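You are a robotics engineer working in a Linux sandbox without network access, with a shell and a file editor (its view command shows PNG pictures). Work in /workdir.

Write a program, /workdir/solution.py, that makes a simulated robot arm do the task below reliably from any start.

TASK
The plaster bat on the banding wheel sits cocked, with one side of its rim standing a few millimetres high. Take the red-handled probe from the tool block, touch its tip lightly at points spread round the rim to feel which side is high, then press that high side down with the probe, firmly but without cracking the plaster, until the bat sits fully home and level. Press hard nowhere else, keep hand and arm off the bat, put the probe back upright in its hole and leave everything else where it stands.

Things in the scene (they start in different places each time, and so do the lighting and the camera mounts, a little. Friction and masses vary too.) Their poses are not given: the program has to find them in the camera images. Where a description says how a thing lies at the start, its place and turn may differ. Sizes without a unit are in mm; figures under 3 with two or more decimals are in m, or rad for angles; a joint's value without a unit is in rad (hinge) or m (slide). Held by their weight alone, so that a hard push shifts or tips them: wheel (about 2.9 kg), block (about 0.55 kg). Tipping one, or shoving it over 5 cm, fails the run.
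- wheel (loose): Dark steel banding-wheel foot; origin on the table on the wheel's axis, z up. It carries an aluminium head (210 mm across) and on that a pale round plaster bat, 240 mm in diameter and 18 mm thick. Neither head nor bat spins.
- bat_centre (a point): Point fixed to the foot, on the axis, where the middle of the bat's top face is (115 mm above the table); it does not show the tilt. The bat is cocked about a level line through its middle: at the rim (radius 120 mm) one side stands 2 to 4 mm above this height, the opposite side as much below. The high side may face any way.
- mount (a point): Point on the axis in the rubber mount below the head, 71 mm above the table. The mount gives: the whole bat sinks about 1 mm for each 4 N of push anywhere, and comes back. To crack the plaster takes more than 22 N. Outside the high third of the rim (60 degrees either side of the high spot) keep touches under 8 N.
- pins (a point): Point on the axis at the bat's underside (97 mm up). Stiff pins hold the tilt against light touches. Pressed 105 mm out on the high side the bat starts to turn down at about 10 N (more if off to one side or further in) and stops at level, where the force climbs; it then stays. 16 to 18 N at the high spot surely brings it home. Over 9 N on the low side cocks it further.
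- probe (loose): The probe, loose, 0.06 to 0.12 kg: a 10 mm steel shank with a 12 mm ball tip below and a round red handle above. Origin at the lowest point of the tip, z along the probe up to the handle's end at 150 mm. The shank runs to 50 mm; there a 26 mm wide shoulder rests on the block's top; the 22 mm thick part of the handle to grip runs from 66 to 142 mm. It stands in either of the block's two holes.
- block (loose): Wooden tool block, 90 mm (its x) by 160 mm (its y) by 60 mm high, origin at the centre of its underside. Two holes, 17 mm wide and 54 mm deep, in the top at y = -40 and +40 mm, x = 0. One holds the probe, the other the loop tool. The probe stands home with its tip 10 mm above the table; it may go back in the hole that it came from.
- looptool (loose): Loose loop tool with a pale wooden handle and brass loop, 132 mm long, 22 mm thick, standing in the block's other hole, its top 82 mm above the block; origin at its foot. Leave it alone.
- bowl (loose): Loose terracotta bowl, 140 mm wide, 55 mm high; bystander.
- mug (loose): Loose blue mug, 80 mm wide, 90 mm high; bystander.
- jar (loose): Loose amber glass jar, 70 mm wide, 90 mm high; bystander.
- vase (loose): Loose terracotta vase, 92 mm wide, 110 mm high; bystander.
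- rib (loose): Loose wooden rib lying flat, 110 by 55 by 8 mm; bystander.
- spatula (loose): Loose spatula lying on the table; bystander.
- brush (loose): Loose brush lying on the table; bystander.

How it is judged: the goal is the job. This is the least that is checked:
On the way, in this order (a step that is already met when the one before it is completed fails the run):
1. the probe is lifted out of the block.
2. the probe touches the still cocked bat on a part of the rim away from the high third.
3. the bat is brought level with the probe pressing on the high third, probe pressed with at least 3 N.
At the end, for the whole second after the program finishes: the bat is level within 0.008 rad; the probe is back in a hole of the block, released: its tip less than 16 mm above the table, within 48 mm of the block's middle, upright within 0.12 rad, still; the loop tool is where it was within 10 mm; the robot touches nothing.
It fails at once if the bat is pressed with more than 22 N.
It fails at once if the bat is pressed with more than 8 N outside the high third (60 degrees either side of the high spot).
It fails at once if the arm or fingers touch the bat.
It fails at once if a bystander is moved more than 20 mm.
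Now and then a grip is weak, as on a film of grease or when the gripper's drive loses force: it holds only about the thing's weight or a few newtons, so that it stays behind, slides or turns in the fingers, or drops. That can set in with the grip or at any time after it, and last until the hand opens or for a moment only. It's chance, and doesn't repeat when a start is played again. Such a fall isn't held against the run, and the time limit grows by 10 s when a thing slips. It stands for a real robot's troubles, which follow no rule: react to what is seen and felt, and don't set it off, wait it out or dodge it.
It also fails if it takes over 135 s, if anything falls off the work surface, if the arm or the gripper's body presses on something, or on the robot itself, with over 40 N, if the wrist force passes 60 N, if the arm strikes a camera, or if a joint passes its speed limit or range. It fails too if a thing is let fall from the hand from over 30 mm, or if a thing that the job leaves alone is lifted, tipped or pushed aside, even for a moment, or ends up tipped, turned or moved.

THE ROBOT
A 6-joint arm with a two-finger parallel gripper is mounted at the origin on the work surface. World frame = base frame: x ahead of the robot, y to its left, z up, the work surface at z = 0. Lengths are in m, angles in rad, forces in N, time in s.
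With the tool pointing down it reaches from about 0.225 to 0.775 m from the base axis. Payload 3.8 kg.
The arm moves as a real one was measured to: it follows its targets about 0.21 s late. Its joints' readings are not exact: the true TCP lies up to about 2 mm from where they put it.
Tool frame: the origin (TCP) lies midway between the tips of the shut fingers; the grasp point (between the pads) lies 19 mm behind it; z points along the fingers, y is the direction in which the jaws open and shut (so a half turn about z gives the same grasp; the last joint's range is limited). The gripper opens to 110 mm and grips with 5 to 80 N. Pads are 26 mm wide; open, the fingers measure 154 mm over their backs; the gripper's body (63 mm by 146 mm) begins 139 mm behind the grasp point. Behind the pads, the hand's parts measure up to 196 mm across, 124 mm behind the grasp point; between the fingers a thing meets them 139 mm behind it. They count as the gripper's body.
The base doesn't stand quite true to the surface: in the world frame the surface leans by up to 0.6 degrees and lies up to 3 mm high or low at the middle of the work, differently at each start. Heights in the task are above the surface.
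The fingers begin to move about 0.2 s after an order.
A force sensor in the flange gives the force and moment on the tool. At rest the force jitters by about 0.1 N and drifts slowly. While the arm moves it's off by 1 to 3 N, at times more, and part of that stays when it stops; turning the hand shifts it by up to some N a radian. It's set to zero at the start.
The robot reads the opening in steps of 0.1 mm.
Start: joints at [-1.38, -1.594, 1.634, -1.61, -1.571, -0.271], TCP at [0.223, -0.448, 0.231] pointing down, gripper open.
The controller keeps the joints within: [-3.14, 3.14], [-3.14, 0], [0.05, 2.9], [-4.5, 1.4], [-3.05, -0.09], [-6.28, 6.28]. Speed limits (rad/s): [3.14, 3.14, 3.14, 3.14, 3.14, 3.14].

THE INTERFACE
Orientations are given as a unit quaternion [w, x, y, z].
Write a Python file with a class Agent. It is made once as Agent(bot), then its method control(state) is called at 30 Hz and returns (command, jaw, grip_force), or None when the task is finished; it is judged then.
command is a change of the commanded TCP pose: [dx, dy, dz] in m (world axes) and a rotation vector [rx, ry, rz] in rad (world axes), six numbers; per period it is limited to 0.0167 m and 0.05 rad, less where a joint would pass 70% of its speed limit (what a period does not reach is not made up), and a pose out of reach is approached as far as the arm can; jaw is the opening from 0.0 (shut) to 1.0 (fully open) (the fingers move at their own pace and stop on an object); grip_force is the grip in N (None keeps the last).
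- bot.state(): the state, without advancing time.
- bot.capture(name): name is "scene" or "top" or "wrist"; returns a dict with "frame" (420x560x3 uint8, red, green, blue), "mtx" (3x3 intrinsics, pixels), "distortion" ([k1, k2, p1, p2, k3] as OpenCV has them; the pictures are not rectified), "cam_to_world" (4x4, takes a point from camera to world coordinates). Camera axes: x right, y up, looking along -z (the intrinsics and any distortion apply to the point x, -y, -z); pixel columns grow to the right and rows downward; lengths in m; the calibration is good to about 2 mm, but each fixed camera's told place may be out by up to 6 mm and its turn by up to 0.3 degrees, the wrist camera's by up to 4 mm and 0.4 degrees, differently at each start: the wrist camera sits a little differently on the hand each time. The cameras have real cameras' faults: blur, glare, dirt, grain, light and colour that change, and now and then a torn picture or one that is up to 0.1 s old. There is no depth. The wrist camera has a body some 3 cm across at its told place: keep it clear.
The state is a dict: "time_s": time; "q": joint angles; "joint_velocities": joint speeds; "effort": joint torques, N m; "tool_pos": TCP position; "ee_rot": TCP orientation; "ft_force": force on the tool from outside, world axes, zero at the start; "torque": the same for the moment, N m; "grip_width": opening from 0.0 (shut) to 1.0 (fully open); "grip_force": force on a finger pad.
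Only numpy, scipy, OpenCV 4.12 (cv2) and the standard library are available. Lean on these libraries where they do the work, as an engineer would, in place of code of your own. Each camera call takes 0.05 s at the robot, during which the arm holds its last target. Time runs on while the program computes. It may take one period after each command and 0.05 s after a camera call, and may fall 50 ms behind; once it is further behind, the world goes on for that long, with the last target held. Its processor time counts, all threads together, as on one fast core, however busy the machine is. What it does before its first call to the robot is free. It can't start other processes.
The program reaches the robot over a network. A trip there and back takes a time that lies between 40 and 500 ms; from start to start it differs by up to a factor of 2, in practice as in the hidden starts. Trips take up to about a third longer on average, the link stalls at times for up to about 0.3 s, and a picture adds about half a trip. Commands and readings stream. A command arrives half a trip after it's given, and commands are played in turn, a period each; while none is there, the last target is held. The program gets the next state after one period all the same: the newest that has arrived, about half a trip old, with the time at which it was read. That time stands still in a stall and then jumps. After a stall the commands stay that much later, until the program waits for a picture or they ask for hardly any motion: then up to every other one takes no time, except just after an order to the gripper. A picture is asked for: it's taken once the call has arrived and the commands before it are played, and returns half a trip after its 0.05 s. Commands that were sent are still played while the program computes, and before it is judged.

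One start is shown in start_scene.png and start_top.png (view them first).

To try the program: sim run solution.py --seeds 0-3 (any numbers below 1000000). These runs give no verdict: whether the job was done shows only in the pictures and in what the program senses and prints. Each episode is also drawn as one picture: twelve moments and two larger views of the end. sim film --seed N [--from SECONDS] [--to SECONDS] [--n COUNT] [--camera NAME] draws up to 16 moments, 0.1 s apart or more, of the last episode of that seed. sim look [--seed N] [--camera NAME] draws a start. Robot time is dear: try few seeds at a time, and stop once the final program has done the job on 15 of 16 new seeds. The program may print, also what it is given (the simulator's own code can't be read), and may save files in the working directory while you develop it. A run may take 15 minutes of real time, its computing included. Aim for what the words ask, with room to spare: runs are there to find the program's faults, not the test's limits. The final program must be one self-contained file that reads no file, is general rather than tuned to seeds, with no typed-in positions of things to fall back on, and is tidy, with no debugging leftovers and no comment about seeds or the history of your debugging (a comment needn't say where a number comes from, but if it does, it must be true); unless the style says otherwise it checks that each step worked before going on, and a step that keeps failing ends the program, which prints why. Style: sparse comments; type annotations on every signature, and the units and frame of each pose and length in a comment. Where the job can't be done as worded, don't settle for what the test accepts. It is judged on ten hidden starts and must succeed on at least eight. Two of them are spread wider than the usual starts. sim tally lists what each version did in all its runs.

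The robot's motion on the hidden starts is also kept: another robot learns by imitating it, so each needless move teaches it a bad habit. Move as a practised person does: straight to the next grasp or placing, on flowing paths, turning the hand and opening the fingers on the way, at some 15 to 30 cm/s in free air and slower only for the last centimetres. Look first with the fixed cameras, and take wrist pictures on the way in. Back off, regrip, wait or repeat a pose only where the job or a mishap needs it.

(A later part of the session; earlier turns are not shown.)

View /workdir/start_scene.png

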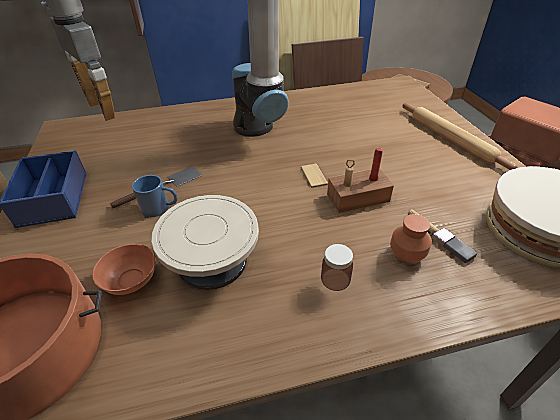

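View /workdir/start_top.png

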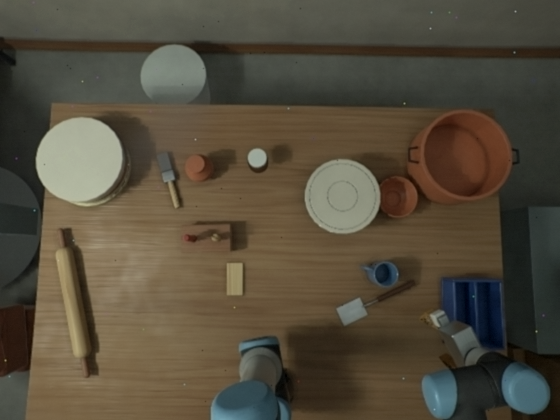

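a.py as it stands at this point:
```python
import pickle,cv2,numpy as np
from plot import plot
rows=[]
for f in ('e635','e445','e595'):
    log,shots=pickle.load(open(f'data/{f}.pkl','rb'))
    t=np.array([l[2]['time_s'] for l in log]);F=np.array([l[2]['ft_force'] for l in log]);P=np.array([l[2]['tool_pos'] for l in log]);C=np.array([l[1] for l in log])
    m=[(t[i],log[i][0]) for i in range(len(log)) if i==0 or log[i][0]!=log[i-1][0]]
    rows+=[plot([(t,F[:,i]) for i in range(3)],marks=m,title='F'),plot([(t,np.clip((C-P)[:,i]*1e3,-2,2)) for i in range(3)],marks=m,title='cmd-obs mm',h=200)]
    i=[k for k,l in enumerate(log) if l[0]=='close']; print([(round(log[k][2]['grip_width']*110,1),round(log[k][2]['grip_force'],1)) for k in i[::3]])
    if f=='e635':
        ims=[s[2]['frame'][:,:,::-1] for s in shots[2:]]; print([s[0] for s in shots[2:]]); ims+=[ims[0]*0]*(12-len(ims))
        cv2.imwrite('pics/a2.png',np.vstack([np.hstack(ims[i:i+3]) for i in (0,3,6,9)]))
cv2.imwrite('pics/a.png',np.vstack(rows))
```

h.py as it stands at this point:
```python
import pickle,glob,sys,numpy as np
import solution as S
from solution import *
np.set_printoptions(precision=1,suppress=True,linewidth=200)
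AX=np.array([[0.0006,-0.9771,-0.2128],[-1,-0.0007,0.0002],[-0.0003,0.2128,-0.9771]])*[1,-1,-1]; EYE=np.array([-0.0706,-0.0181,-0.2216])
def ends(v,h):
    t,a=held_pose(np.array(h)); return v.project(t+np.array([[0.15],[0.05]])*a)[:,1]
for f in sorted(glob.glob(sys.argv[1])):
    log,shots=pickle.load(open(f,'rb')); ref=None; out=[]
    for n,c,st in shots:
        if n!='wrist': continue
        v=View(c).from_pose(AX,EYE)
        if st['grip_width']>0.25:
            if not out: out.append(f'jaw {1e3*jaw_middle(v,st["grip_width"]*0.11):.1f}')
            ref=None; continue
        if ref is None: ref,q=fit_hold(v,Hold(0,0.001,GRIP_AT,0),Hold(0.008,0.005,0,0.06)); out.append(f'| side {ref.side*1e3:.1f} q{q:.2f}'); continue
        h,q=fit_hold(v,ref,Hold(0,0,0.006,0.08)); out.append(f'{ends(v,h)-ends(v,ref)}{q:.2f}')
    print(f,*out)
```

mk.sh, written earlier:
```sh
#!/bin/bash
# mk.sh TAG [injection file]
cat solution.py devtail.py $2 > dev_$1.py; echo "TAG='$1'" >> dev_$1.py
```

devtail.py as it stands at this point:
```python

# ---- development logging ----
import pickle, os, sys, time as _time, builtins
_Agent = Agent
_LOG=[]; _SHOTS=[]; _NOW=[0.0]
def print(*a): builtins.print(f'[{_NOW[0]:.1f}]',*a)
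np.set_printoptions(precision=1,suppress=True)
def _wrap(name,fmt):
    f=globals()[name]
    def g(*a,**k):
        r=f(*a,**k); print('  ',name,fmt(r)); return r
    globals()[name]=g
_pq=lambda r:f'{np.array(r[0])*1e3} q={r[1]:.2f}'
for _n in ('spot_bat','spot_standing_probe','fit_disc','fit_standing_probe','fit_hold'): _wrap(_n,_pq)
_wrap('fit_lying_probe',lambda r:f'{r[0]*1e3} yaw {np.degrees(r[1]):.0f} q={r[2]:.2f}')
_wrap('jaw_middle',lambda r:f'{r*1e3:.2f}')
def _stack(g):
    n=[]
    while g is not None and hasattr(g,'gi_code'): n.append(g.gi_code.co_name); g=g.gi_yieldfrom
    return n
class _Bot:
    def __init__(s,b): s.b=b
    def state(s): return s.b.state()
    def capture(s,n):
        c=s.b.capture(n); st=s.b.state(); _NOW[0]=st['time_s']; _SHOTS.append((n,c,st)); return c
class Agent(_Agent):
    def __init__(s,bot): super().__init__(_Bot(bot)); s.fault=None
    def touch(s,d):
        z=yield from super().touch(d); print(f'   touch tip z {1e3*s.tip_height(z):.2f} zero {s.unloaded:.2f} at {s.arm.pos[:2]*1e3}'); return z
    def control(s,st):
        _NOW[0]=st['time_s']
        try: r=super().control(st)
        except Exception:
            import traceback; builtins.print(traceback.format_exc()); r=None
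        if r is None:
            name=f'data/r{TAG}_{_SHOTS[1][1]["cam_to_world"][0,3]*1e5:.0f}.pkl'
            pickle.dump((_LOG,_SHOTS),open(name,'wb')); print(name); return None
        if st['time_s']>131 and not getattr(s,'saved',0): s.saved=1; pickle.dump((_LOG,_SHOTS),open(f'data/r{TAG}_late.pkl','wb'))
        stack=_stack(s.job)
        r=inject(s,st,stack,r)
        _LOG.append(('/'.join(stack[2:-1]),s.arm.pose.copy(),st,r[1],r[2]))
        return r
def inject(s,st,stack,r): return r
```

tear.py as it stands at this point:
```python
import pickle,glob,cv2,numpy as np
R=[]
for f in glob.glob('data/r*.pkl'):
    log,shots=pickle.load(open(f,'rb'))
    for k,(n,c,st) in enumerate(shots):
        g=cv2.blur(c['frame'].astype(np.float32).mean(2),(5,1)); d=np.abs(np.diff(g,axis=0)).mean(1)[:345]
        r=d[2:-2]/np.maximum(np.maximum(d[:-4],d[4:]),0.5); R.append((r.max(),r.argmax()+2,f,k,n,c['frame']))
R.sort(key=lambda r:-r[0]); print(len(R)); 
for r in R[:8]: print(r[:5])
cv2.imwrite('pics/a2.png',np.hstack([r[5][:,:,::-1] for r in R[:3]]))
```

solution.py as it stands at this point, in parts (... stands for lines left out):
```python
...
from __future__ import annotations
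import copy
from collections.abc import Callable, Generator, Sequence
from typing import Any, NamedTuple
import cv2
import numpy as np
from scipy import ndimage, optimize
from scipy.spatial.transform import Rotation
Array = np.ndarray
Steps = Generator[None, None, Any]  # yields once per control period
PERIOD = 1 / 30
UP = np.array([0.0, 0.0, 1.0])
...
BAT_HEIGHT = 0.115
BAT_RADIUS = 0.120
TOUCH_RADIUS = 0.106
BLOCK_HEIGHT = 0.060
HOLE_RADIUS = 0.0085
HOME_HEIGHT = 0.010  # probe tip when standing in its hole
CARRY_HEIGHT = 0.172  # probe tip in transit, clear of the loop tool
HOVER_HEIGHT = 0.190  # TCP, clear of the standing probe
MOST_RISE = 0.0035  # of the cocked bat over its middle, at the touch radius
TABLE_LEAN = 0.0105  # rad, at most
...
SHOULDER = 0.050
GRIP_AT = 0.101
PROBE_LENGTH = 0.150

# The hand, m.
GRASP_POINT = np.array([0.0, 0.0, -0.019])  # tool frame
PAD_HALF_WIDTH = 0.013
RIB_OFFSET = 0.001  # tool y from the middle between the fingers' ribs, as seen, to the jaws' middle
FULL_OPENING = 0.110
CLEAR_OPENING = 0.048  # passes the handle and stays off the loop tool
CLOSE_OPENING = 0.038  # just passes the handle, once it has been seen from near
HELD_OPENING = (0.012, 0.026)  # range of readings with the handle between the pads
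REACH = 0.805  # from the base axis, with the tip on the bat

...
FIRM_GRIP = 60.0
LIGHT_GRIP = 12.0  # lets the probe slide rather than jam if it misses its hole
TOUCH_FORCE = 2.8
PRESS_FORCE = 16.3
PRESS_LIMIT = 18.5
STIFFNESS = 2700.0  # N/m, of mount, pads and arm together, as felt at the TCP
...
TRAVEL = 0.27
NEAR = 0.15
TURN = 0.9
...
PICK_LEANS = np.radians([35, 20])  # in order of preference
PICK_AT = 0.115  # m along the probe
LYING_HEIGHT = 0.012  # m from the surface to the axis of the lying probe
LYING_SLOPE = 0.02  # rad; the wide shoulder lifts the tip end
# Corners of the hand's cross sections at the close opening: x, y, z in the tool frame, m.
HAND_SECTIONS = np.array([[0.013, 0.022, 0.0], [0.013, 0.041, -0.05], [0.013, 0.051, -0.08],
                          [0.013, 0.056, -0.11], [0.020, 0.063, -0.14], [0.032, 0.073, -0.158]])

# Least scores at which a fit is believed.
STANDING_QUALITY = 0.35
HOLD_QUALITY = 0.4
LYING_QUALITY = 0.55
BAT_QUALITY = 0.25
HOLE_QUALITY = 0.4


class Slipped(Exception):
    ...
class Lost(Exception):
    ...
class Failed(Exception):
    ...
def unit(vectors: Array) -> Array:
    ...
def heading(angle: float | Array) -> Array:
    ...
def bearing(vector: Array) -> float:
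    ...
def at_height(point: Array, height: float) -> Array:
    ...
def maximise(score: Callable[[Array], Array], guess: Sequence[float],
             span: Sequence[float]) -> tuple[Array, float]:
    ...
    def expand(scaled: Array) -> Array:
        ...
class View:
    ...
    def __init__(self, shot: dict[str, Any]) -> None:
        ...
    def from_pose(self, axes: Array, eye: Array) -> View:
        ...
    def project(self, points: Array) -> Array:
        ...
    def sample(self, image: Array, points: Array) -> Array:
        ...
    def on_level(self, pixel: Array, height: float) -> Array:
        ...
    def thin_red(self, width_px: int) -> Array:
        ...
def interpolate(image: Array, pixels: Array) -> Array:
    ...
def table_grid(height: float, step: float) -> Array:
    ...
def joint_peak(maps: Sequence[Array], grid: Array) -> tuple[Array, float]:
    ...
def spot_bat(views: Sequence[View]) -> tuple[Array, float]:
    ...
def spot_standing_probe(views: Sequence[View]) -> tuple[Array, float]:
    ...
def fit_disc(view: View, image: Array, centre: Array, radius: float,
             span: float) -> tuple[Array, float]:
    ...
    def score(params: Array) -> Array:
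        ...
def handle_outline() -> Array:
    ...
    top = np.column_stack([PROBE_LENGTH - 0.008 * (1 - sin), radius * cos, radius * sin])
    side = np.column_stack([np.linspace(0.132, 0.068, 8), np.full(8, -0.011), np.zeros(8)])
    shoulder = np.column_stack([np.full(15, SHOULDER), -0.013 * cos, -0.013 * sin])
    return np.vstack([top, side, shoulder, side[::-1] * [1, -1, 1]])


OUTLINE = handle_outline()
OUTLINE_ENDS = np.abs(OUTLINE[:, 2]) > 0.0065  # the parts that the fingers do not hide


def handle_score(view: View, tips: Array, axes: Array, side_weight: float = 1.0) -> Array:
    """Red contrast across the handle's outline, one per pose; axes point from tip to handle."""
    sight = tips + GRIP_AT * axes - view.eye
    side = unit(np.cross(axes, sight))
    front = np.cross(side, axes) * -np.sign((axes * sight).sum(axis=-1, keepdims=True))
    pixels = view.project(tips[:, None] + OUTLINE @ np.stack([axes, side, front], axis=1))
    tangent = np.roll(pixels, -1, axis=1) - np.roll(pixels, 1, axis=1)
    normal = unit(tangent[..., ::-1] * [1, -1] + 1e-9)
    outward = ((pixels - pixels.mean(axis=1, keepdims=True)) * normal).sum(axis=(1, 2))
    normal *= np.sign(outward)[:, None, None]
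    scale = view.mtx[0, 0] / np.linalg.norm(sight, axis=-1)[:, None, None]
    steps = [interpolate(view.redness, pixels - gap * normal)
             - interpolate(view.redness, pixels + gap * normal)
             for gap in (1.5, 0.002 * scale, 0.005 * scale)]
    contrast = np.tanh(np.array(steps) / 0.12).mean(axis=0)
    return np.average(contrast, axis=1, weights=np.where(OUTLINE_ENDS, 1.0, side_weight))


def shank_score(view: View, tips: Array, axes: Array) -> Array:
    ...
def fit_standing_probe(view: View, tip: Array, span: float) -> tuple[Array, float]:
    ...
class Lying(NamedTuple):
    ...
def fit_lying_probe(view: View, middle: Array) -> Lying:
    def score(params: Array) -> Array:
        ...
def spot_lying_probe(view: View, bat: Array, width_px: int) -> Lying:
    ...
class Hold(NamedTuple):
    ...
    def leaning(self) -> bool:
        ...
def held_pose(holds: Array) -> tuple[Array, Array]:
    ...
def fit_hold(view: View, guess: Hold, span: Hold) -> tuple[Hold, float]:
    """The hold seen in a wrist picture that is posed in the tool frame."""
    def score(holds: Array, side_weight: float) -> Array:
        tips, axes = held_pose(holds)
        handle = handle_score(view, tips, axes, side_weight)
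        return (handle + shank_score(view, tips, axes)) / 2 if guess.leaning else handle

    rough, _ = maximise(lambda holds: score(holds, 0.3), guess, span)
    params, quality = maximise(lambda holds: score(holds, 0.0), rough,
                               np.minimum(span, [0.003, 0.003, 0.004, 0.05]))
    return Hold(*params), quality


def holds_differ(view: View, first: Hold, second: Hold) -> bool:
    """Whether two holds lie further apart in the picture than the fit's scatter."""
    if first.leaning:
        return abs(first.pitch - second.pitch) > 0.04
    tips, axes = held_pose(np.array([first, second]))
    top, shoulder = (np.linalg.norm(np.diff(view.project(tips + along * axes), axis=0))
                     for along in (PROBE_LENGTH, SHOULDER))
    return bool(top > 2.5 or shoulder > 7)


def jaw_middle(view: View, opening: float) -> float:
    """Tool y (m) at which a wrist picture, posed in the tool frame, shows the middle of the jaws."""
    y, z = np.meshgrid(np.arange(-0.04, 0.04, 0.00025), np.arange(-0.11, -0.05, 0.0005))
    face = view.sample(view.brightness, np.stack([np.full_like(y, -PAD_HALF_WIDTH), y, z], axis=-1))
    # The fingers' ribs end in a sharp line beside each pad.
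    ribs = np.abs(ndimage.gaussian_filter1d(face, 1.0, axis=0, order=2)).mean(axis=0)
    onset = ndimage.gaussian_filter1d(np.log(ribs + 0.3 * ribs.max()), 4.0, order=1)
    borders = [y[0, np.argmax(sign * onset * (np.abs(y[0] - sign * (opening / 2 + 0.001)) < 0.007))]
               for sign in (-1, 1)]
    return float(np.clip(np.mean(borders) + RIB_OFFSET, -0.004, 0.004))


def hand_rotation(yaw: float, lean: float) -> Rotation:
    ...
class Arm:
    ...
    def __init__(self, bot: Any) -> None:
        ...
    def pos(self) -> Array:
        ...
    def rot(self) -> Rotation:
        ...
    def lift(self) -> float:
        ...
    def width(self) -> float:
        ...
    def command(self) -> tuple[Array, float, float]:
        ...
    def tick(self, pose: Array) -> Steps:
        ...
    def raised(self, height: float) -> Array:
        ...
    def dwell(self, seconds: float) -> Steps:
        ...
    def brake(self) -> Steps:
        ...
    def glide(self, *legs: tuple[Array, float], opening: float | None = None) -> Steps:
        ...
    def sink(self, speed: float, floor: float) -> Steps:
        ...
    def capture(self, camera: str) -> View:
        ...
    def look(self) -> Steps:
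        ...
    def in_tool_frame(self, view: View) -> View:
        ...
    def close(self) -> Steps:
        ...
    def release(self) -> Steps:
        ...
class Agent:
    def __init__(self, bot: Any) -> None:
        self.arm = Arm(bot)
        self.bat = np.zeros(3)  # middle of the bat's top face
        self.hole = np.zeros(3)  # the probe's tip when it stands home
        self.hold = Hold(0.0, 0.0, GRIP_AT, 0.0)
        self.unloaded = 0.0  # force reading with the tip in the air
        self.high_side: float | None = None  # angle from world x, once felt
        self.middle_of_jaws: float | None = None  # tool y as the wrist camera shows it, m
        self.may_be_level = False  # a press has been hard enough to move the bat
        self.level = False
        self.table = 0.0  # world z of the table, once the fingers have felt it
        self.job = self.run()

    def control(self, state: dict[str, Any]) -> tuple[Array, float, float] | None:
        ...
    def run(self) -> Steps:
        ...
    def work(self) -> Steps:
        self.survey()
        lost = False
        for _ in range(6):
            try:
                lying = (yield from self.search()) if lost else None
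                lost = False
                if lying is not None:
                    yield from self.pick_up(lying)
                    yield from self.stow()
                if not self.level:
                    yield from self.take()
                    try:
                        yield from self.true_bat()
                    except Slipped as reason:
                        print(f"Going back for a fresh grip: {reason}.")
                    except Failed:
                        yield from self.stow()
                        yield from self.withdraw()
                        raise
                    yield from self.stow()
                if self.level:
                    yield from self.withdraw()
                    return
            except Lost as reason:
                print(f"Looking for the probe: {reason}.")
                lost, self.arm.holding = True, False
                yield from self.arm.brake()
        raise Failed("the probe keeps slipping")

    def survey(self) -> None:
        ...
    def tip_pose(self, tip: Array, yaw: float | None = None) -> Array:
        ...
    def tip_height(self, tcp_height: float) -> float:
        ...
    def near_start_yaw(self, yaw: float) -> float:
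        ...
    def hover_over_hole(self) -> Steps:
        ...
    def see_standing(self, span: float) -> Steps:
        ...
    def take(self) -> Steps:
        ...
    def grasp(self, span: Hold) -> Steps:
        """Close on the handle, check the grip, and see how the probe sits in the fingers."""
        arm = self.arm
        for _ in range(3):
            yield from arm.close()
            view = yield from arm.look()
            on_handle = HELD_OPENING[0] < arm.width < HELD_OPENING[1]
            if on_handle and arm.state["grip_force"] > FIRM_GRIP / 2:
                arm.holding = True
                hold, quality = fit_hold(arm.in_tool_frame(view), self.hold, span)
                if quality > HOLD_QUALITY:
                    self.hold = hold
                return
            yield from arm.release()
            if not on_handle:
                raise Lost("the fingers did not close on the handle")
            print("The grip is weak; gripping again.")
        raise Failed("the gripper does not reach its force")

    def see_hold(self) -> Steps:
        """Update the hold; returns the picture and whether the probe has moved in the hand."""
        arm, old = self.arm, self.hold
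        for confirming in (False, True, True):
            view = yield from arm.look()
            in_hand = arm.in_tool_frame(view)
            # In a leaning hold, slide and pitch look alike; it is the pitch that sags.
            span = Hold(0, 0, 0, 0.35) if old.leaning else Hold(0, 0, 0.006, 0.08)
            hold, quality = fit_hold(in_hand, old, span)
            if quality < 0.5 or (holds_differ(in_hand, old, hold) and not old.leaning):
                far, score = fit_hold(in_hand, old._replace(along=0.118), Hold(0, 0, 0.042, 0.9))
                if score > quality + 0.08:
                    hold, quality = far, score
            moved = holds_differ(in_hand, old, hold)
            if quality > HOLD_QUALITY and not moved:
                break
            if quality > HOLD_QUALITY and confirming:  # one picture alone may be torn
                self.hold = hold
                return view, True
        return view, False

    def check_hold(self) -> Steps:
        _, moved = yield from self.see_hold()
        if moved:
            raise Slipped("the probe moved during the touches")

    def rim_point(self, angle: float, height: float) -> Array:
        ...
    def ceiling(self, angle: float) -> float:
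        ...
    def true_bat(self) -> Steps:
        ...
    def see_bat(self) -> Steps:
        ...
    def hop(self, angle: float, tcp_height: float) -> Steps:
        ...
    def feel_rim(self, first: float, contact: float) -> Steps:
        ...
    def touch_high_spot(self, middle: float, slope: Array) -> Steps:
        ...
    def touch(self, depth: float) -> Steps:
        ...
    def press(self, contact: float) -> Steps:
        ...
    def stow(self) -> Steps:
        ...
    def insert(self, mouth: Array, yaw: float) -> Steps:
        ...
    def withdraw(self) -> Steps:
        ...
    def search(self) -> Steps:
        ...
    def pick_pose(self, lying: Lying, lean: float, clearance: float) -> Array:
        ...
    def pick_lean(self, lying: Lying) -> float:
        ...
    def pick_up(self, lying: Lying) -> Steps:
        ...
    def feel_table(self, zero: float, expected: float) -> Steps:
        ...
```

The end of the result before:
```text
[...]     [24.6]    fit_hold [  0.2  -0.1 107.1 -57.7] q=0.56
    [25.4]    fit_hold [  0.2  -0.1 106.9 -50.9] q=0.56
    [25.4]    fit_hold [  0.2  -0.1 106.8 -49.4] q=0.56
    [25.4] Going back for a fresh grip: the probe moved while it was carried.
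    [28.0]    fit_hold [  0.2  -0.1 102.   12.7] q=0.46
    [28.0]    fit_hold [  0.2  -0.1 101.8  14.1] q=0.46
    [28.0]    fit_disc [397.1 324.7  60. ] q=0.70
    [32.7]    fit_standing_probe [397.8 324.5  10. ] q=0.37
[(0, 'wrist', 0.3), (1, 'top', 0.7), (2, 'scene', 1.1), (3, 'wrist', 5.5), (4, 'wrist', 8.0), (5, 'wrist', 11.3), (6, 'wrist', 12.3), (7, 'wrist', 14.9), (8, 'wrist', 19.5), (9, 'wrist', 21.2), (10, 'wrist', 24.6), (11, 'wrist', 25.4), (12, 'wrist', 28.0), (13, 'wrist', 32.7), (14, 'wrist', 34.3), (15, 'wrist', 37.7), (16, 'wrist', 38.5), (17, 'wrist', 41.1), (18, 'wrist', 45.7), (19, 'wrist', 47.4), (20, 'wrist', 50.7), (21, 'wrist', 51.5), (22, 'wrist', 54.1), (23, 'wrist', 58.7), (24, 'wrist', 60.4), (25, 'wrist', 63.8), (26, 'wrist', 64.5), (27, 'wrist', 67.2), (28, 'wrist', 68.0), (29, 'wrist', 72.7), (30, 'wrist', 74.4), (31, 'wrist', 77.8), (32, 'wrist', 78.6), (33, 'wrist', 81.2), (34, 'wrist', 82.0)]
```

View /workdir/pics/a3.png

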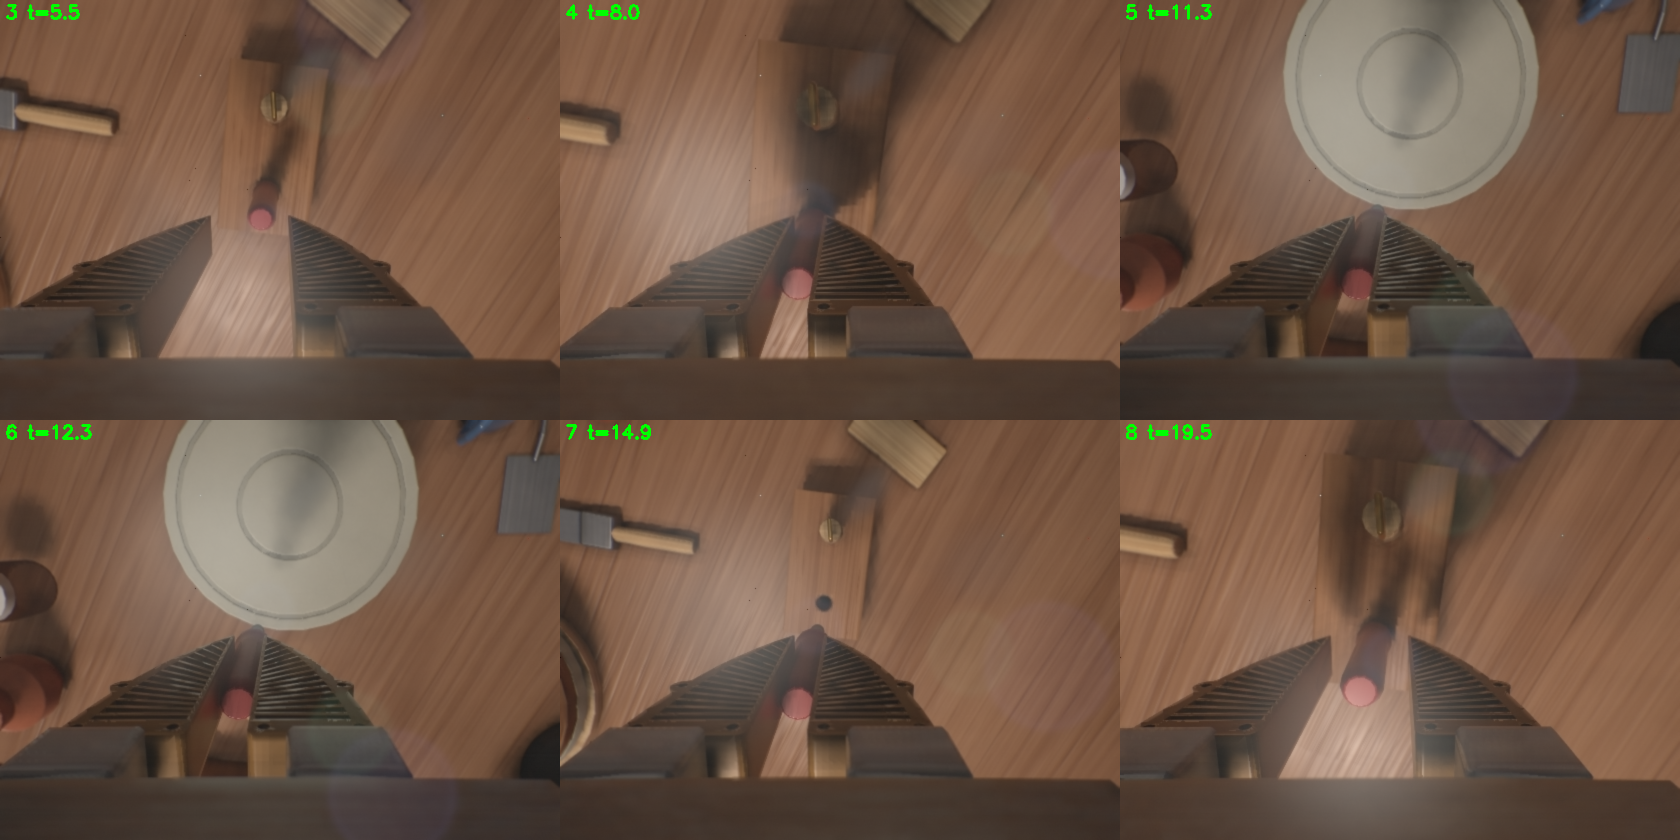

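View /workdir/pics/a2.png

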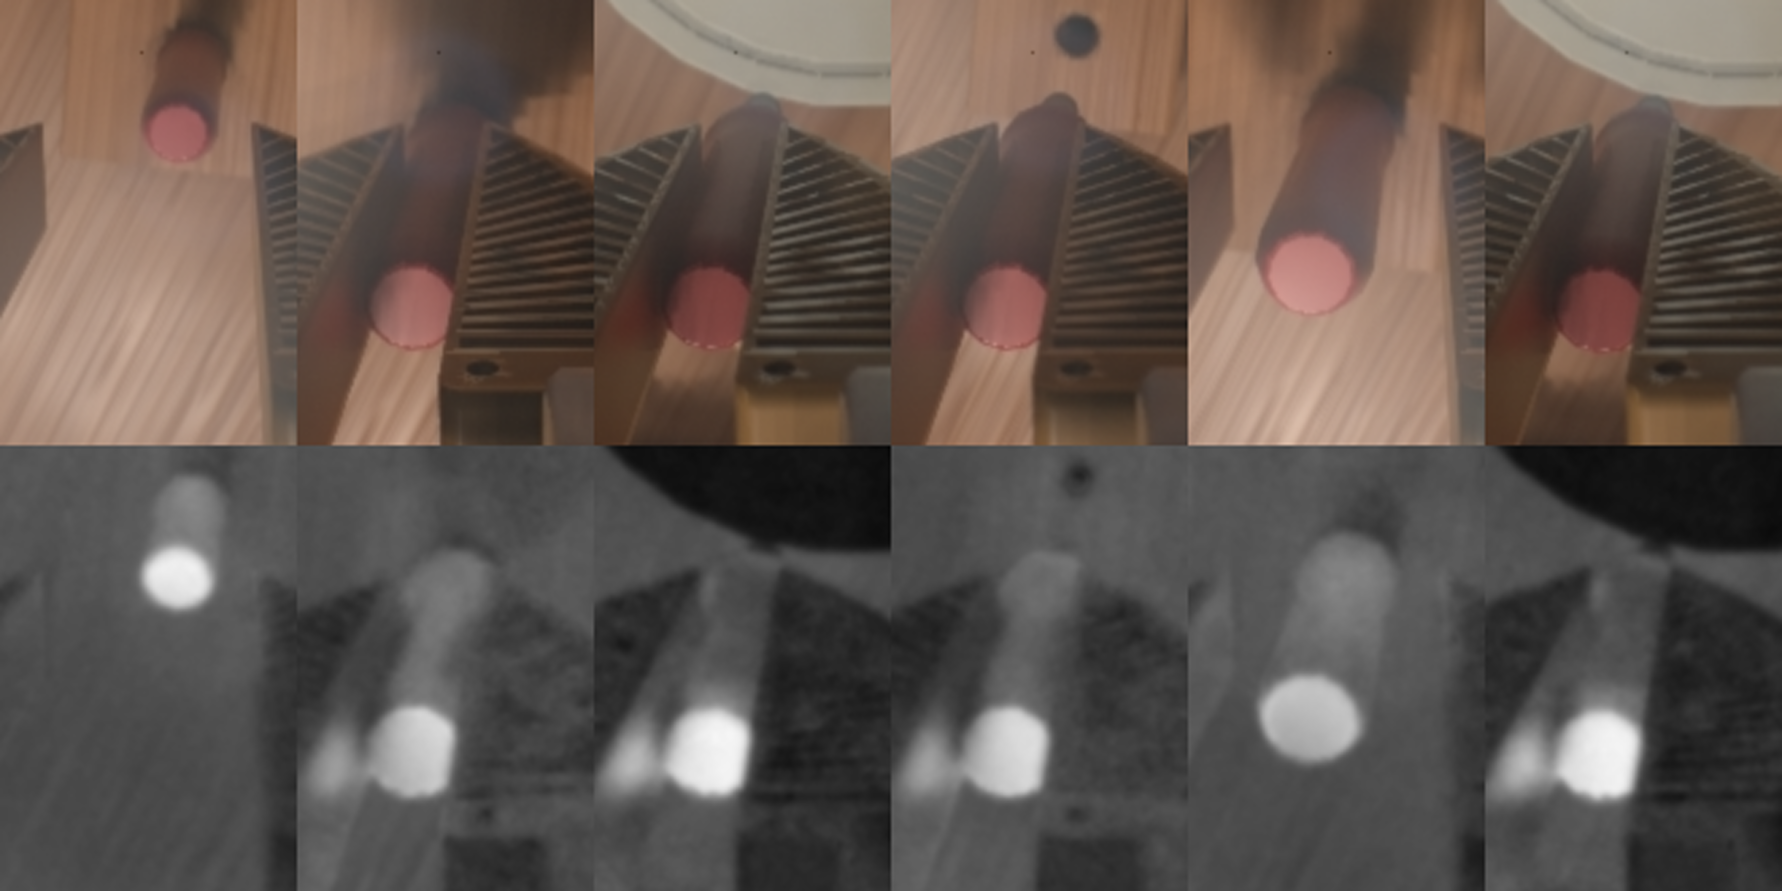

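```bash
cd /workdir; python3 - <<'E'
s=open('solution.py').read()
def rep(a,b):
    global s
    assert s.count(a)==1,(s.count(a),a)
    s=s.replace(a,b)
rep('''OUTLINE_ENDS = np.abs(OUTLINE[:, 2]) > 0.0065  # the parts that the fingers do not hide
''','''# Weights of the outline's points. The fingers hide the sides, and glare can hide the shoulder.
WHOLE = np.ones(len(OUTLINE))
ENDS = 1.0 * (np.abs(OUTLINE[:, 2]) > 0.0065)
TOP_END = 1.0 * (OUTLINE[:, 2] > 0.0065)
''')
rep("side_weight: float = 1.0) -> Array:","weights: Array = WHOLE) -> Array:")
rep("weights=np.where(OUTLINE_ENDS, 1.0, side_weight))","weights=weights)")
rep("def score(holds: Array, side_weight: float)","def score(holds: Array, weights: Array)")
rep("handle_score(view, tips, axes, side_weight)","handle_score(view, tips, axes, weights)")
rep("score(holds, 0.3)","score(holds, np.maximum(ENDS, 0.3))")
rep("score(holds, 0.0)","score(holds, ENDS)")
i=s.index("def holds_differ"); j=s.index("def jaw_middle")
s=s[:i]+'''def top_shift(view: View, hold: Hold) -> float:
    """Slide (m) that the handle's top end shows against this hold; infinite if it is not near."""
    params, quality = maximise(lambda holds: handle_score(view, *held_pose(holds), TOP_END), hold,
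                               Hold(0, 0, 0.010, 0))
    return abs(params[2] - hold.along) if quality > HOLD_QUALITY else np.inf


def refit_hold(view: View, gripped: Hold) -> Hold:
    """The hold after a slip, from a wrist picture that is posed in the tool frame."""
    if gripped.leaning:  # slide and pitch look alike from the side; it is the pitch that sags
        sagged, quality = fit_hold(view, gripped, Hold(0, 0, 0, 0.35))
        return sagged if quality > HOLD_QUALITY and abs(sagged.pitch - gripped.pitch) > 0.04 else gripped
    anywhere = gripped._replace(along=0.118)
    slid, quality = fit_hold(view, anywhere, Hold(0, 0, 0.042, 0))
    turned, turned_quality = fit_hold(view, anywhere, Hold(0, 0, 0.042, 0.9))
    if turned_quality > max(quality + 0.1, HOLD_QUALITY):
        return turned
    return slid if quality > HOLD_QUALITY else gripped


'''+s[j:]
i=s.index("    def see_hold"); j=s.index("    def check_hold")
s=s[:i]+'''    def see_hold(self) -> Steps:
        """Update the hold; returns the picture and whether the probe has moved in the hand."""
        trusted = self.hold == self.gripped and not self.hold.leaning
        for _ in range(2 if trusted else 1):  # one picture alone may be torn
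            view = yield from self.arm.look()
            in_hand = self.arm.in_tool_frame(view)
            if trusted and top_shift(in_hand, self.hold) < self.slack:
                return view, False
        self.hold = refit_hold(in_hand, self.gripped)
        return view, True

'''+s[j:]
rep('''        self.hold = Hold(0.0, 0.0, GRIP_AT, 0.0)
        self.unloaded''','''        self.gripped = self.hold = Hold(0.0, 0.0, GRIP_AT, 0.0)  # as taken, and as last seen
        self.slack = 0.0022  # m of apparent slide that is put down to the picture
        self.unloaded''')
rep('''                if quality > HOLD_QUALITY:
                    self.hold = hold
                return
''','''                self.gripped = self.hold = hold if quality > HOLD_QUALITY else self.hold
                return
''')
rep('''fresh grip: {reason}.")
''','''fresh grip: {reason}.")
                        self.slack += 0.001  # a misleading background must not stop the job for good
''')
rep("STANDING_QUALITY = 0.35","STANDING_QUALITY = 0.25")
rep("HOLD_QUALITY = 0.4","HOLD_QUALITY = 0.3")
open('solution.py','w').write(s)
d=open('devtail.py').read()
d=d.replace("def _stack","_wrap('top_shift',lambda r:f'{r*1e3:.1f}')\ndef _stack")
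open('devtail.py','w').write(d)
E
cat > h.py <<'E'
import pickle,glob,sys,numpy as np
from solution import *
np.set_printoptions(precision=1,suppress=True,linewidth=200)
AX=np.array([[0.0006,-0.9771,-0.2128],[-1,-0.0007,0.0002],[-0.0003,0.2128,-0.9771]])*[1,-1,-1]; EYE=np.array([-0.0706,-0.0181,-0.2216])
def jaw(view,opening,z0,z1):
    y, z = np.meshgrid(np.arange(-0.04, 0.04, 0.00025), np.arange(z0,z1, 0.0005))
    face = view.sample(view.brightness, np.stack([np.full_like(y, -PAD_HALF_WIDTH), y, z], axis=-1))
    ribs = np.abs(ndimage.gaussian_filter1d(face, 1.0, axis=0, order=2)).mean(axis=0)
    onset = ndimage.gaussian_filter1d(np.log(ribs + 0.3 * ribs.max()), 4.0, order=1)
    b=[y[0, np.argmax(sign * onset * (np.abs(y[0] - sign * (opening / 2 + 0.001)) < 0.007))] for sign in (-1, 1)]
    return np.mean(b)*1e3,(b[1]-b[0]-opening)*1e3
J=[]
for f in sorted(glob.glob(sys.argv[1])):
    log,shots=pickle.load(open(f,'rb')); ref=None; out=[]; jw=None; first=True
    for n,c,st in shots:
        if n!='wrist' or st['grip_width']>0.9 or abs(st['ee_rot'][0])+abs(st['ee_rot'][3])>0.1: continue
        v=View(c).from_pose(AX,EYE)
        if st['grip_width']>0.25:
            if jw is None: jw=[*jaw(v,st['grip_width']*0.11,-0.11,-0.05),*jaw(v,st['grip_width']*0.11,-0.08,-0.03)]
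            ref=None; continue
        if ref is None:
            ref,q=fit_hold(v,Hold(0,0.001,0.099 if f[6] in 'AB' else GRIP_AT,0),Hold(0.008,0.005,0,0.06)); out.append(f'|{q:.2f}')
            if first: J.append([ref.side*1e3,*jw]); first=False
        p,q=maximise(lambda h: handle_score(v,*held_pose(h),TOP_END),ref,Hold(0,0,0.01,0)); d=top_shift(v,ref)
        out.append(f'{(p[2]-ref.along)*1e3:.1f}({q:.1f})'+(str(np.array(refit_hold(v,ref))[2:]*1e3) if d>0.0022 else ''))
    print(f[5:],*out)
J=np.unique(np.array(J).round(1),axis=0); print(J)
for cols in ([1],[1,2],[3],[3,4]):
    A=np.c_[J[:,cols],np.ones(len(J))]; c=np.linalg.lstsq(A,J[:,0],rcond=None)[0]; r=A@c-J[:,0]; print(cols,c.round(2).tolist(),r.std().round(2),abs(r).max().round(2))
print(J[:,0].std())
E
python3 h.py 'data/r*.pkl'
```

```text
rA_44278.pkl |0.77 0.2(0.9) -0.1(0.8) 0.2(0.7) 0.2(0.9)
rA_44524.pkl |0.82 0.1(0.9) 0.5(1.0) 0.5(1.0) 0.4(1.0)
rA_45136.pkl |0.74 0.2(0.8) 0.4(0.9) 0.4(0.9) |0.76 0.0(0.8) 0.3(0.9) 0.4(0.9) |0.72 0.0(0.7) 0.4(0.9) 0.2(0.9) |0.77 0.0(0.8) 0.4(0.9) 0.3(0.9) |0.76 0.1(0.8) 0.3(0.9) 0.3(0.9) 0.3(0.9) |0.75 -0.0(0.8) 0.1(0.9) 0.3(0.9)
rB_44230.pkl |0.80 0.4(1.0) 0.5(1.0) 0.6(0.8) 0.4(1.0)
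rB_44382.pkl |0.72 0.2(0.8) -0.3(0.8) 0.0(0.8) |0.71 0.4(0.8) -0.3(0.8) 0.2(0.8) 0.4(0.8)
rB_44432.pkl |0.75 0.3(0.8) 0.2(0.8) 0.2(0.8) 0.1(0.7)
rB_45136.pkl |0.74 -0.0(0.8) 0.3(0.9) 0.3(0.9) 0.5(0.9)
rC_43649.pkl |0.75 -0.0(0.8) 0.5(0.9) 0.5(0.9) 0.1(0.9)
rC_44300.pkl |0.49 0.1(0.7) 0.7(0.9) 0.8(0.9) 0.3(0.8) |0.49 0.2(0.7) 0.6(0.9) 0.7(0.9) 0.5(0.8) |0.48 0.2(0.7) 5.2(0.8)[110.6 -46.6] 5.5(0.8)[106.9  15. ] 4.8(0.7)[106.  15.] |0.46 0.2(0.7) 0.9(0.8) 1.0(0.8) 0.7(0.8) |0.48 0.2(0.7) 0.7(0.8) 0.7(0.8) 0.2(0.8) 0.2(0.8) |0.49 0.2(0.7) 0.7(0.8) 0.7(0.8) 0.3(0.8) 0.3(0.8)
rC_44840.pkl |0.83 0.1(0.9) 0.1(1.0) 0.0(0.9) 0.1(1.0)
rC_46774.pkl |0.84 -0.2(0.9) 0.2(1.0) 0.2(1.0) 0.2(1.0)
rI1_45271.pkl |0.69 0.1(0.8)
rI1_47991.pkl |0.72 -0.0(1.0) |0.72 -0.1(1.0) 0.1(0.9) 0.1(0.9) -0.0(1.0)
rI2_42446.pkl |0.80 0.1(0.9) 0.5(0.9)
rI3_47006.pkl |0.75 0.1(0.9) |0.76 0.1(0.9) 5.7(0.0)[135.8   4.5] -9.1(0.0)[135.6   4.5] 10.0(0.0)[135.6   4.5] |0.74 0.2(0.8) 0.7(0.9) 0.9(0.9) -2.0(0.1)[101.    1.4] 1.1(0.0)[101.    1.4] -0.7(0.0)[101.    1.4] |0.75 0.2(0.8) 0.8(0.9) 0.6(0.9)
rI4_43555.pkl |0.82 0.3(1.0) -0.3(0.9) 0.2(1.0)
rI4_44478.pkl |0.86 0.2(0.9) -0.0(0.9) 0.1(1.0)
rI4_47929.pkl |0.72 0.1(0.9) -0.4(0.9) -0.2(0.9) -3.2(0.1)[101.    8.4]
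rI5_45884.pkl |0.80 0.2(0.8) 0.1(0.9) 0.1(0.9) -5.2(0.9)[95.7  9. ] -5.3(0.9)[95.7  9. ] |0.80 0.3(0.9) 0.1(0.8) 0.3(0.9)
rI5_47546.pkl |0.85 -0.0(0.9) -0.8(0.9) -0.3(1.0) -4.9(1.0)[95.9  1.7] -4.9(1.0)[95.9  1.7] |0.87 -0.0(0.9) -0.0(0.9) -0.4(0.9) -0.1(1.0)
[[-2.  -1.7  2.5 -1.7  2.5]
 [-1.8 -1.7  4.  -1.7  4. ]
 [-1.8 -1.6  1.7 -1.7  1.5]
 [-1.8 -1.2  4.  -1.1  4.2]
 [-0.8 -0.9  1.7 -1.   2. ]
 [-0.6 -1.   2.5 -1.   2.5]
 [-0.4  1.6  5.7  1.6  5.7]
 [-0.1 -0.9  3.7 -0.9  3.7]
 [-0.1  0.4  4.2  0.4  4.2]
 [ 0.1 -1.4  2.2 -1.2  2. ]
 [ 0.2 -1.4  2.2 -1.2  2. ]
 [ 0.2 -0.4  2.7 -0.4  2.7]
 [ 0.5  0.1  6.7  0.3  7. ]
 [ 0.5  0.6  4.7  0.8  5. ]
 [ 0.9  0.   2.   0.1  2.2]
 [ 1.2  1.3  5.5  1.3  5.5]
 [ 1.8  1.5  4.   1.5  4. ]
 [ 1.9  1.5  3.5  1.5  3.5]
 [ 2.8  2.1  2.2  2.3  2.5]
 [ 3.3  1.8 -0.5  1.8 -0. ]]
[1] [0.94, 0.26] 0.81 2.16
[1, 2] [1.0, -0.29, 1.2] 0.67 1.57
[3] [0.95, 0.21] 0.78 2.13
[3, 4] [1.04, -0.31, 1.24] 0.61 1.55
1.4580809305384939
```

```bash
cd /workdir; python3 - <<'E'
s=open('solution.py').read()
def rep(a,b):
    global s
    assert s.count(a)==1,(s.count(a),a)
    s=s.replace(a,b)
rep("RIB_OFFSET = 0.001  # tool y from the middle between the fingers' ribs, as seen, to the jaws' middle","RIB_INSET = 0.0018  # from a pad's face to where the finger's ribs begin")
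rep("np.arange(-0.11, -0.05, 0.0005)","np.arange(-0.09, -0.04, 0.0005)")
rep('''    borders = [y[0, np.argmax(sign * onset * (np.abs(y[0] - sign * (opening / 2 + 0.001)) < 0.007))]
               for sign in (-1, 1)]
    return float(np.clip(np.mean(borders) + RIB_OFFSET, -0.004, 0.004))
''','''    half = opening / 2 + RIB_INSET
    low, high = (y[0, np.argmax(sign * onset * (np.abs(y[0] - sign * half) < 0.007))] for sign in (-1, 1))
    scale = np.clip(2 * half / (high - low), 0.9, 1.1)  # undoes the error in the camera's distance
    return float(np.clip(view.eye[1] + ((low + high) / 2 - view.eye[1]) * scale, -0.004, 0.004))
''')
open('solution.py','w').write(s)
E
cat > pk.py <<'E'
import pickle,glob,sys,numpy as np
for f in sorted(glob.glob(sys.argv[1])):
    log,_=pickle.load(open(f,'rb')); F=np.array([l[2]['ft_force'] for l in log]); tag=[l[0] for l in log]
    ends=[i for i in range(1,len(tag)) if tag[i-1].endswith('touch/sink') and not tag[i].endswith('touch/sink')]; o=[]
    for i in ends:
        j=i-1
        while tag[j].endswith('touch/sink'): j-=1
        z=np.median(F[max(j,i-60):i-15,2]); k=i+45
        if 'press' in tag[i]:
            k=i
            while 'press' in tag[k]: k+=1
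            k+=30
        o.append(round(float(np.linalg.norm(F[i:k]-[*np.median(F[j:i-15,:2],0),z],axis=1).max()),1))
    ins=[np.linalg.norm(F[i]).round(1) for i in range(len(tag)) if 'insert' in tag[i] or 'release' in tag[i]]
    print(f,o,'insert',max(ins,default=0))
E
./mk.sh D; time sim run dev_D.py --seeds 102,104,105,106 > outD.txt 2>&1; grep -v "spot_\|touch tip" outD.txt; python3 pk.py 'data/r[CD]*'
```

```text
seed 102: ran (49.85 s, 0.26 s of it while the program computed)
  peaks (forces smoothed over 0.04 s; joint_speed as a share of its limit): {'wrist_N': 16.51, 'joint_speed': 0.28}
  printed:
    [1.1]    fit_disc [ 522.3 -120.4  115. ] q=0.62
    [5.5]    fit_standing_probe [397.5 324.9  10. ] q=0.50
    [5.5]    jaw_middle 0.85
    [8.0]    fit_hold [ -0.3  -0.4 101.   20.2] q=0.49
    [11.3]    top_shift 0.7
    [11.3]    fit_disc [ 515.2 -125.6  115. ] q=0.49
    [31.0] Rim felt: 3.3 mm high towards 137 degrees, 0.0 mm out of plane.
    [33.6]    top_shift 0.3
    [39.6] Pressed home with 16.4 N; the rim gave 3.2 mm.
    [42.7]    top_shift 0.2
    [42.7]    fit_disc [397.2 324.9  60. ] q=0.67
    [48.4]    fit_standing_probe [398.6 323.5  10. ] q=0.48
    [48.4] Done: the bat is level and the probe is back in its hole.
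    [48.4] data/rD_44300.pkl
seed 104: ran (48.77 s, 0.25 s of it while the program computed)
  peaks (forces smoothed over 0.04 s; joint_speed as a share of its limit): {'wrist_N': 16.07, 'joint_speed': 0.26}
  printed:
    [1.2]    fit_disc [469.7   8.2 115. ] q=0.66
    [5.8]    fit_standing_probe [495.9 407.1  10. ] q=0.72
    [5.8]    jaw_middle 1.43
    [8.3]    fit_hold [  0.5   1.3 101.   -4.6] q=0.72
    [11.4]    top_shift 0.4
    [11.4]    fit_disc [472.8   7.  115. ] q=0.65
    [29.9] Rim felt: 2.7 mm high towards -39 degrees, -0.4 mm out of plane.
    [31.8]    top_shift 0.6
    [38.2] Pressed home with 16.4 N; the rim gave 3.4 mm.
    [41.7]    top_shift 0.2
    [41.7]    fit_disc [495.7 406.7  60. ] q=0.95
    [47.3]    fit_standing_probe [495.8 406.7  10. ] q=0.73
    [47.3] Done: the bat is level and the probe is back in its hole.
    [47.3] data/rD_47313.pkl
seed 105: ran (50.21 s, 0.24 s of it while the program computed)
  peaks (forces smoothed over 0.04 s; joint_speed as a share of its limit): {'wrist_N': 15.8, 'joint_speed': 0.23}
  printed:
    [1.6]    fit_disc [472.4  78.6 115. ] q=0.69
    [6.4]    fit_standing_probe [591.3 381.4  10. ] q=0.78
    [6.4]    jaw_middle -3.20
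    [8.9]    fit_hold [  0.9  -2.9 101.  -15.1] q=0.64
    [12.0]    top_shift 1.4
    [12.0]    fit_disc [460.4  66.2 115. ] q=0.71
    [31.6] Rim felt: 2.9 mm high towards -24 degrees, -0.1 mm out of plane.
    [33.2]    top_shift 1.7
    [39.6] Pressed home with 16.3 N; the rim gave 3.0 mm.
    [42.7]    top_shift 0.9
    [42.7]    fit_disc [591.4 381.4  60. ] q=0.93
    [48.7]    fit_standing_probe [591.2 381.9  10. ] q=0.79
    [48.7] Done: the bat is level and the probe is back in its hole.
    [48.7] data/rD_44542.pkl
seed 106: ran (56.17 s, 0.26 s of it while the program computed)
  peaks (forces smoothed over 0.04 s; joint_speed as a share of its limit): {'wrist_N': 16.64, 'joint_speed': 0.28}
  printed:
    [1.7]    fit_disc [ 538.5 -121.1  115. ] q=0.64
    [6.7]    fit_standing_probe [436.1 439.2  10. ] q=0.79
    [6.7]    jaw_middle -0.05
    [9.3]    fit_hold [  0.5   0.4 101.   -1.9] q=0.83
    [13.2]    top_shift 0.0
    [13.2]    fit_disc [ 537.6 -118.1  115. ] q=0.62
    [35.7] Rim felt: 3.5 mm high towards 100 degrees, -0.0 mm out of plane.
    [38.3]    top_shift 0.0
    [45.1] Pressed home with 16.4 N; the rim gave 3.4 mm.
    [48.7]    top_shift 0.0
    [48.7]    fit_disc [437.8 439.2  60. ] q=0.98
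    [54.6]    fit_standing_probe [438.1 438.9  10. ] q=0.80
    [54.6] Done: the bat is level and the probe is back in its hole.
    [54.6] data/rD_43297.pkl
seed 102 drawn, picture: /workdir/pics/film_38_102.png
seed 104 drawn, picture: /workdir/pics/film_38_104.png
seed 105 drawn, picture: /workdir/pics/film_38_105.png
seed 106 drawn, picture: /workdir/pics/film_38_106.png
4 run
data/rC_43649.pkl [4.2, 4.5, 4.2, 4.3, 17.5] insert 2.0
data/rC_44300.pkl [] insert 2.4
data/rC_44840.pkl [4.1, 4.6, 4.2, 3.6, 18.1] insert 2.6
data/rC_46774.pkl [4.1, 4.6, 4.2, 4.5, 18.2] insert 1.8
data/rD_43297.pkl [4.3, 3.8, 4.2, 4.3, 17.6] insert 1.8
data/rD_44300.pkl [4.2, 4.6, 4.0, 4.4, 18.2] insert 2.6
data/rD_44542.pkl [4.2, 5.3, 5.0, 4.8, 17.7] insert 2.6
data/rD_47313.pkl [3.9, 4.9, 4.5, 4.2, 17.5] insert 2.1

real	7m7.046s
user	0m0.094s
sys	0m0.013s
```

```bash
cd /workdir; python3 h.py 'data/rD*.pkl' | head -4
```

View /workdir/pics/film_38_105.png

```text
rD_43297.pkl |0.83 0.1(0.9) -0.1(0.9) -0.1(0.9) -0.1(0.9)
rD_44300.pkl |0.49 0.0(0.7) 0.8(0.9) -0.2(0.9) 0.3(0.8)
rD_44542.pkl |0.64 0.1(0.7) 1.4(0.9) 1.7(1.0) 1.0(0.9)
rD_47313.pkl |0.72 0.1(0.8) 0.5(0.9) 0.6(1.0) 0.3(0.9)
```

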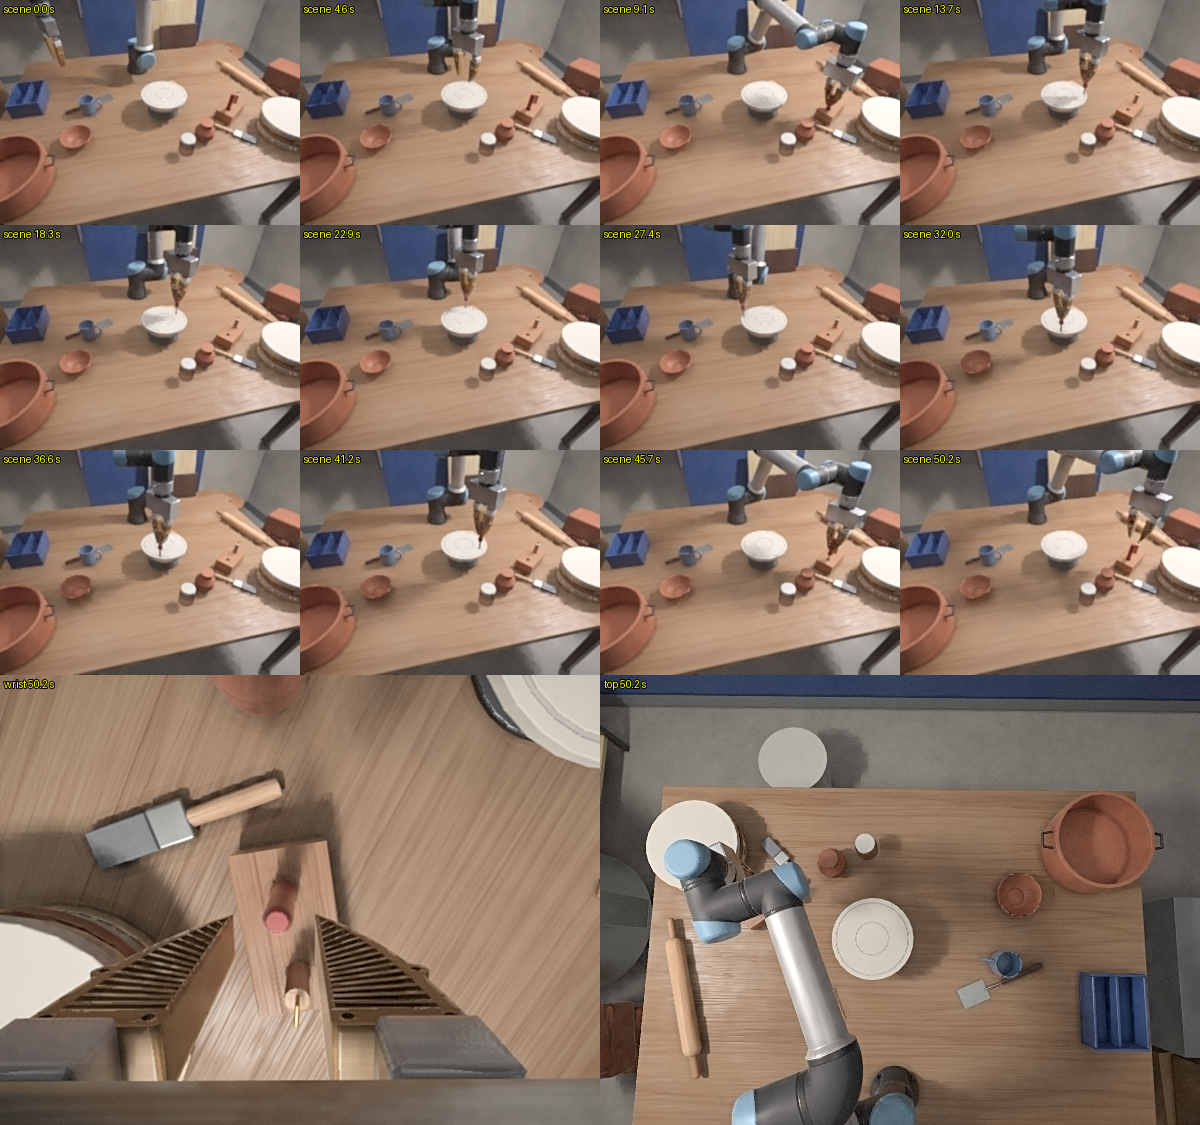

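```bash
cd /workdir; sed -i 's/self.slack = 0.0022/self.slack = 0.0026/' solution.py
python3 - <<'E'
import ast,re
s=open('/workdir/solution.py').read(); t=ast.parse(s)
for n in ast.walk(t):
    if isinstance(n,ast.FunctionDef):
        if n.returns is None or any(a.annotation is None and a.arg!='self' for a in n.args.args): print('unannotated',n.name)
        if len(re.findall(r'\b'+n.name+r'\b',s))<2 and n.name not in('control',): print('unused',n.name)
for n in t.body:
    if isinstance(n,ast.Assign) and len(re.findall(r'\b'+n.targets[0].id+r'\b',s))<2: print('unused',n.targets[0].id)
print(len(s.splitlines()))
E
cat > i6.py <<'E'
_A2=Agent
class Agent(_A2):
    def true_bat(s):
        yield from super().true_bat()
        a=s.high_side; arm=s.arm
        yield from arm.glide((arm.raised(0.012),0.04)); c=yield from s.touch(0.02)
        yield from s.feel_rim(a,c)
        yield from s.hop(a,c+0.003); c=yield from s.touch(0.02); yield from s.press(c)
E
./mk.sh V i6.py; md5sum solution.py
sim run dev_V.py --seeds 105 2>&1 | grep "Rim\|Press\|Done\|Stop\|ran\|Going"; sim run solution.py --seeds 200-203 2>&1 | tee f1.txt
```

```text
952
e4eb5255577445b176c5fba6eafd2597  solution.py
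seed 105: ran (74.82 s, 0.26 s of it while the program computed)
    [31.6] Rim felt: 2.9 mm high towards -24 degrees, -0.1 mm out of plane.
    [39.6] Pressed home with 16.3 N; the rim gave 3.0 mm.
    [57.5] Rim felt: 0.4 mm high towards 147 degrees, -0.1 mm out of plane.
    [64.0] Pressed home with 16.3 N; the rim gave -0.5 mm.
    [73.3] Done: the bat is level and the probe is back in its hole.
seed 200: ran (49.02 s, 0.22 s of it while the program computed)
  peaks (forces smoothed over 0.04 s; joint_speed as a share of its limit): {'wrist_N': 27.69, 'joint_speed': 0.24}
  printed:
    Rim felt: 3.3 mm high towards -81 degrees, 0.6 mm out of plane.
    Pressed home with 16.4 N; the rim gave 2.9 mm.
    Done: the bat is level and the probe is back in its hole.
seed 201: ran (50.02 s, 0.12 s of it while the program computed)
  peaks (forces smoothed over 0.04 s; joint_speed as a share of its limit): {'wrist_N': 16.08, 'joint_speed': 0.22}
  printed:
    Rim felt: 3.8 mm high towards 50 degrees, -0.2 mm out of plane.
    Pressed home with 16.3 N; the rim gave 3.0 mm.
    Done: the bat is level and the probe is back in its hole.
seed 202: ran (85.66 s, 0.5 s of it while the program computed)
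  peaks (forces smoothed over 0.04 s; joint_speed as a share of its limit): {'wrist_N': 16.55, 'joint_speed': 0.23}
  printed:
    Going back for a fresh grip: the probe moved while it was carried.
    Rim felt: 2.1 mm high towards -65 degrees, 0.9 mm out of plane.
    Going back for a fresh grip: the probe slid in the fingers under load.
    Pressed home with 16.4 N; the rim gave 2.9 mm.
    Done: the bat is level and the probe is back in its hole.
seed 203: ran (47.41 s, 0.13 s of it while the program computed)
  peaks (forces smoothed over 0.04 s; joint_speed as a share of its limit): {'wrist_N': 15.56, 'joint_speed': 0.23}
  printed:
    Rim felt: 4.3 mm high towards -45 degrees, 0.3 mm out of plane.
    Pressed home with 16.4 N; the rim gave 3.7 mm.
    Done: the bat is level and the probe is back in its hole.
seed 200 drawn, picture: /workdir/pics/film_43_200.png
seed 201 drawn, picture: /workdir/pics/film_43_201.png
seed 202 drawn, picture: /workdir/pics/film_43_202.png
seed 203 drawn, picture: /workdir/pics/film_43_203.png
4 run
```

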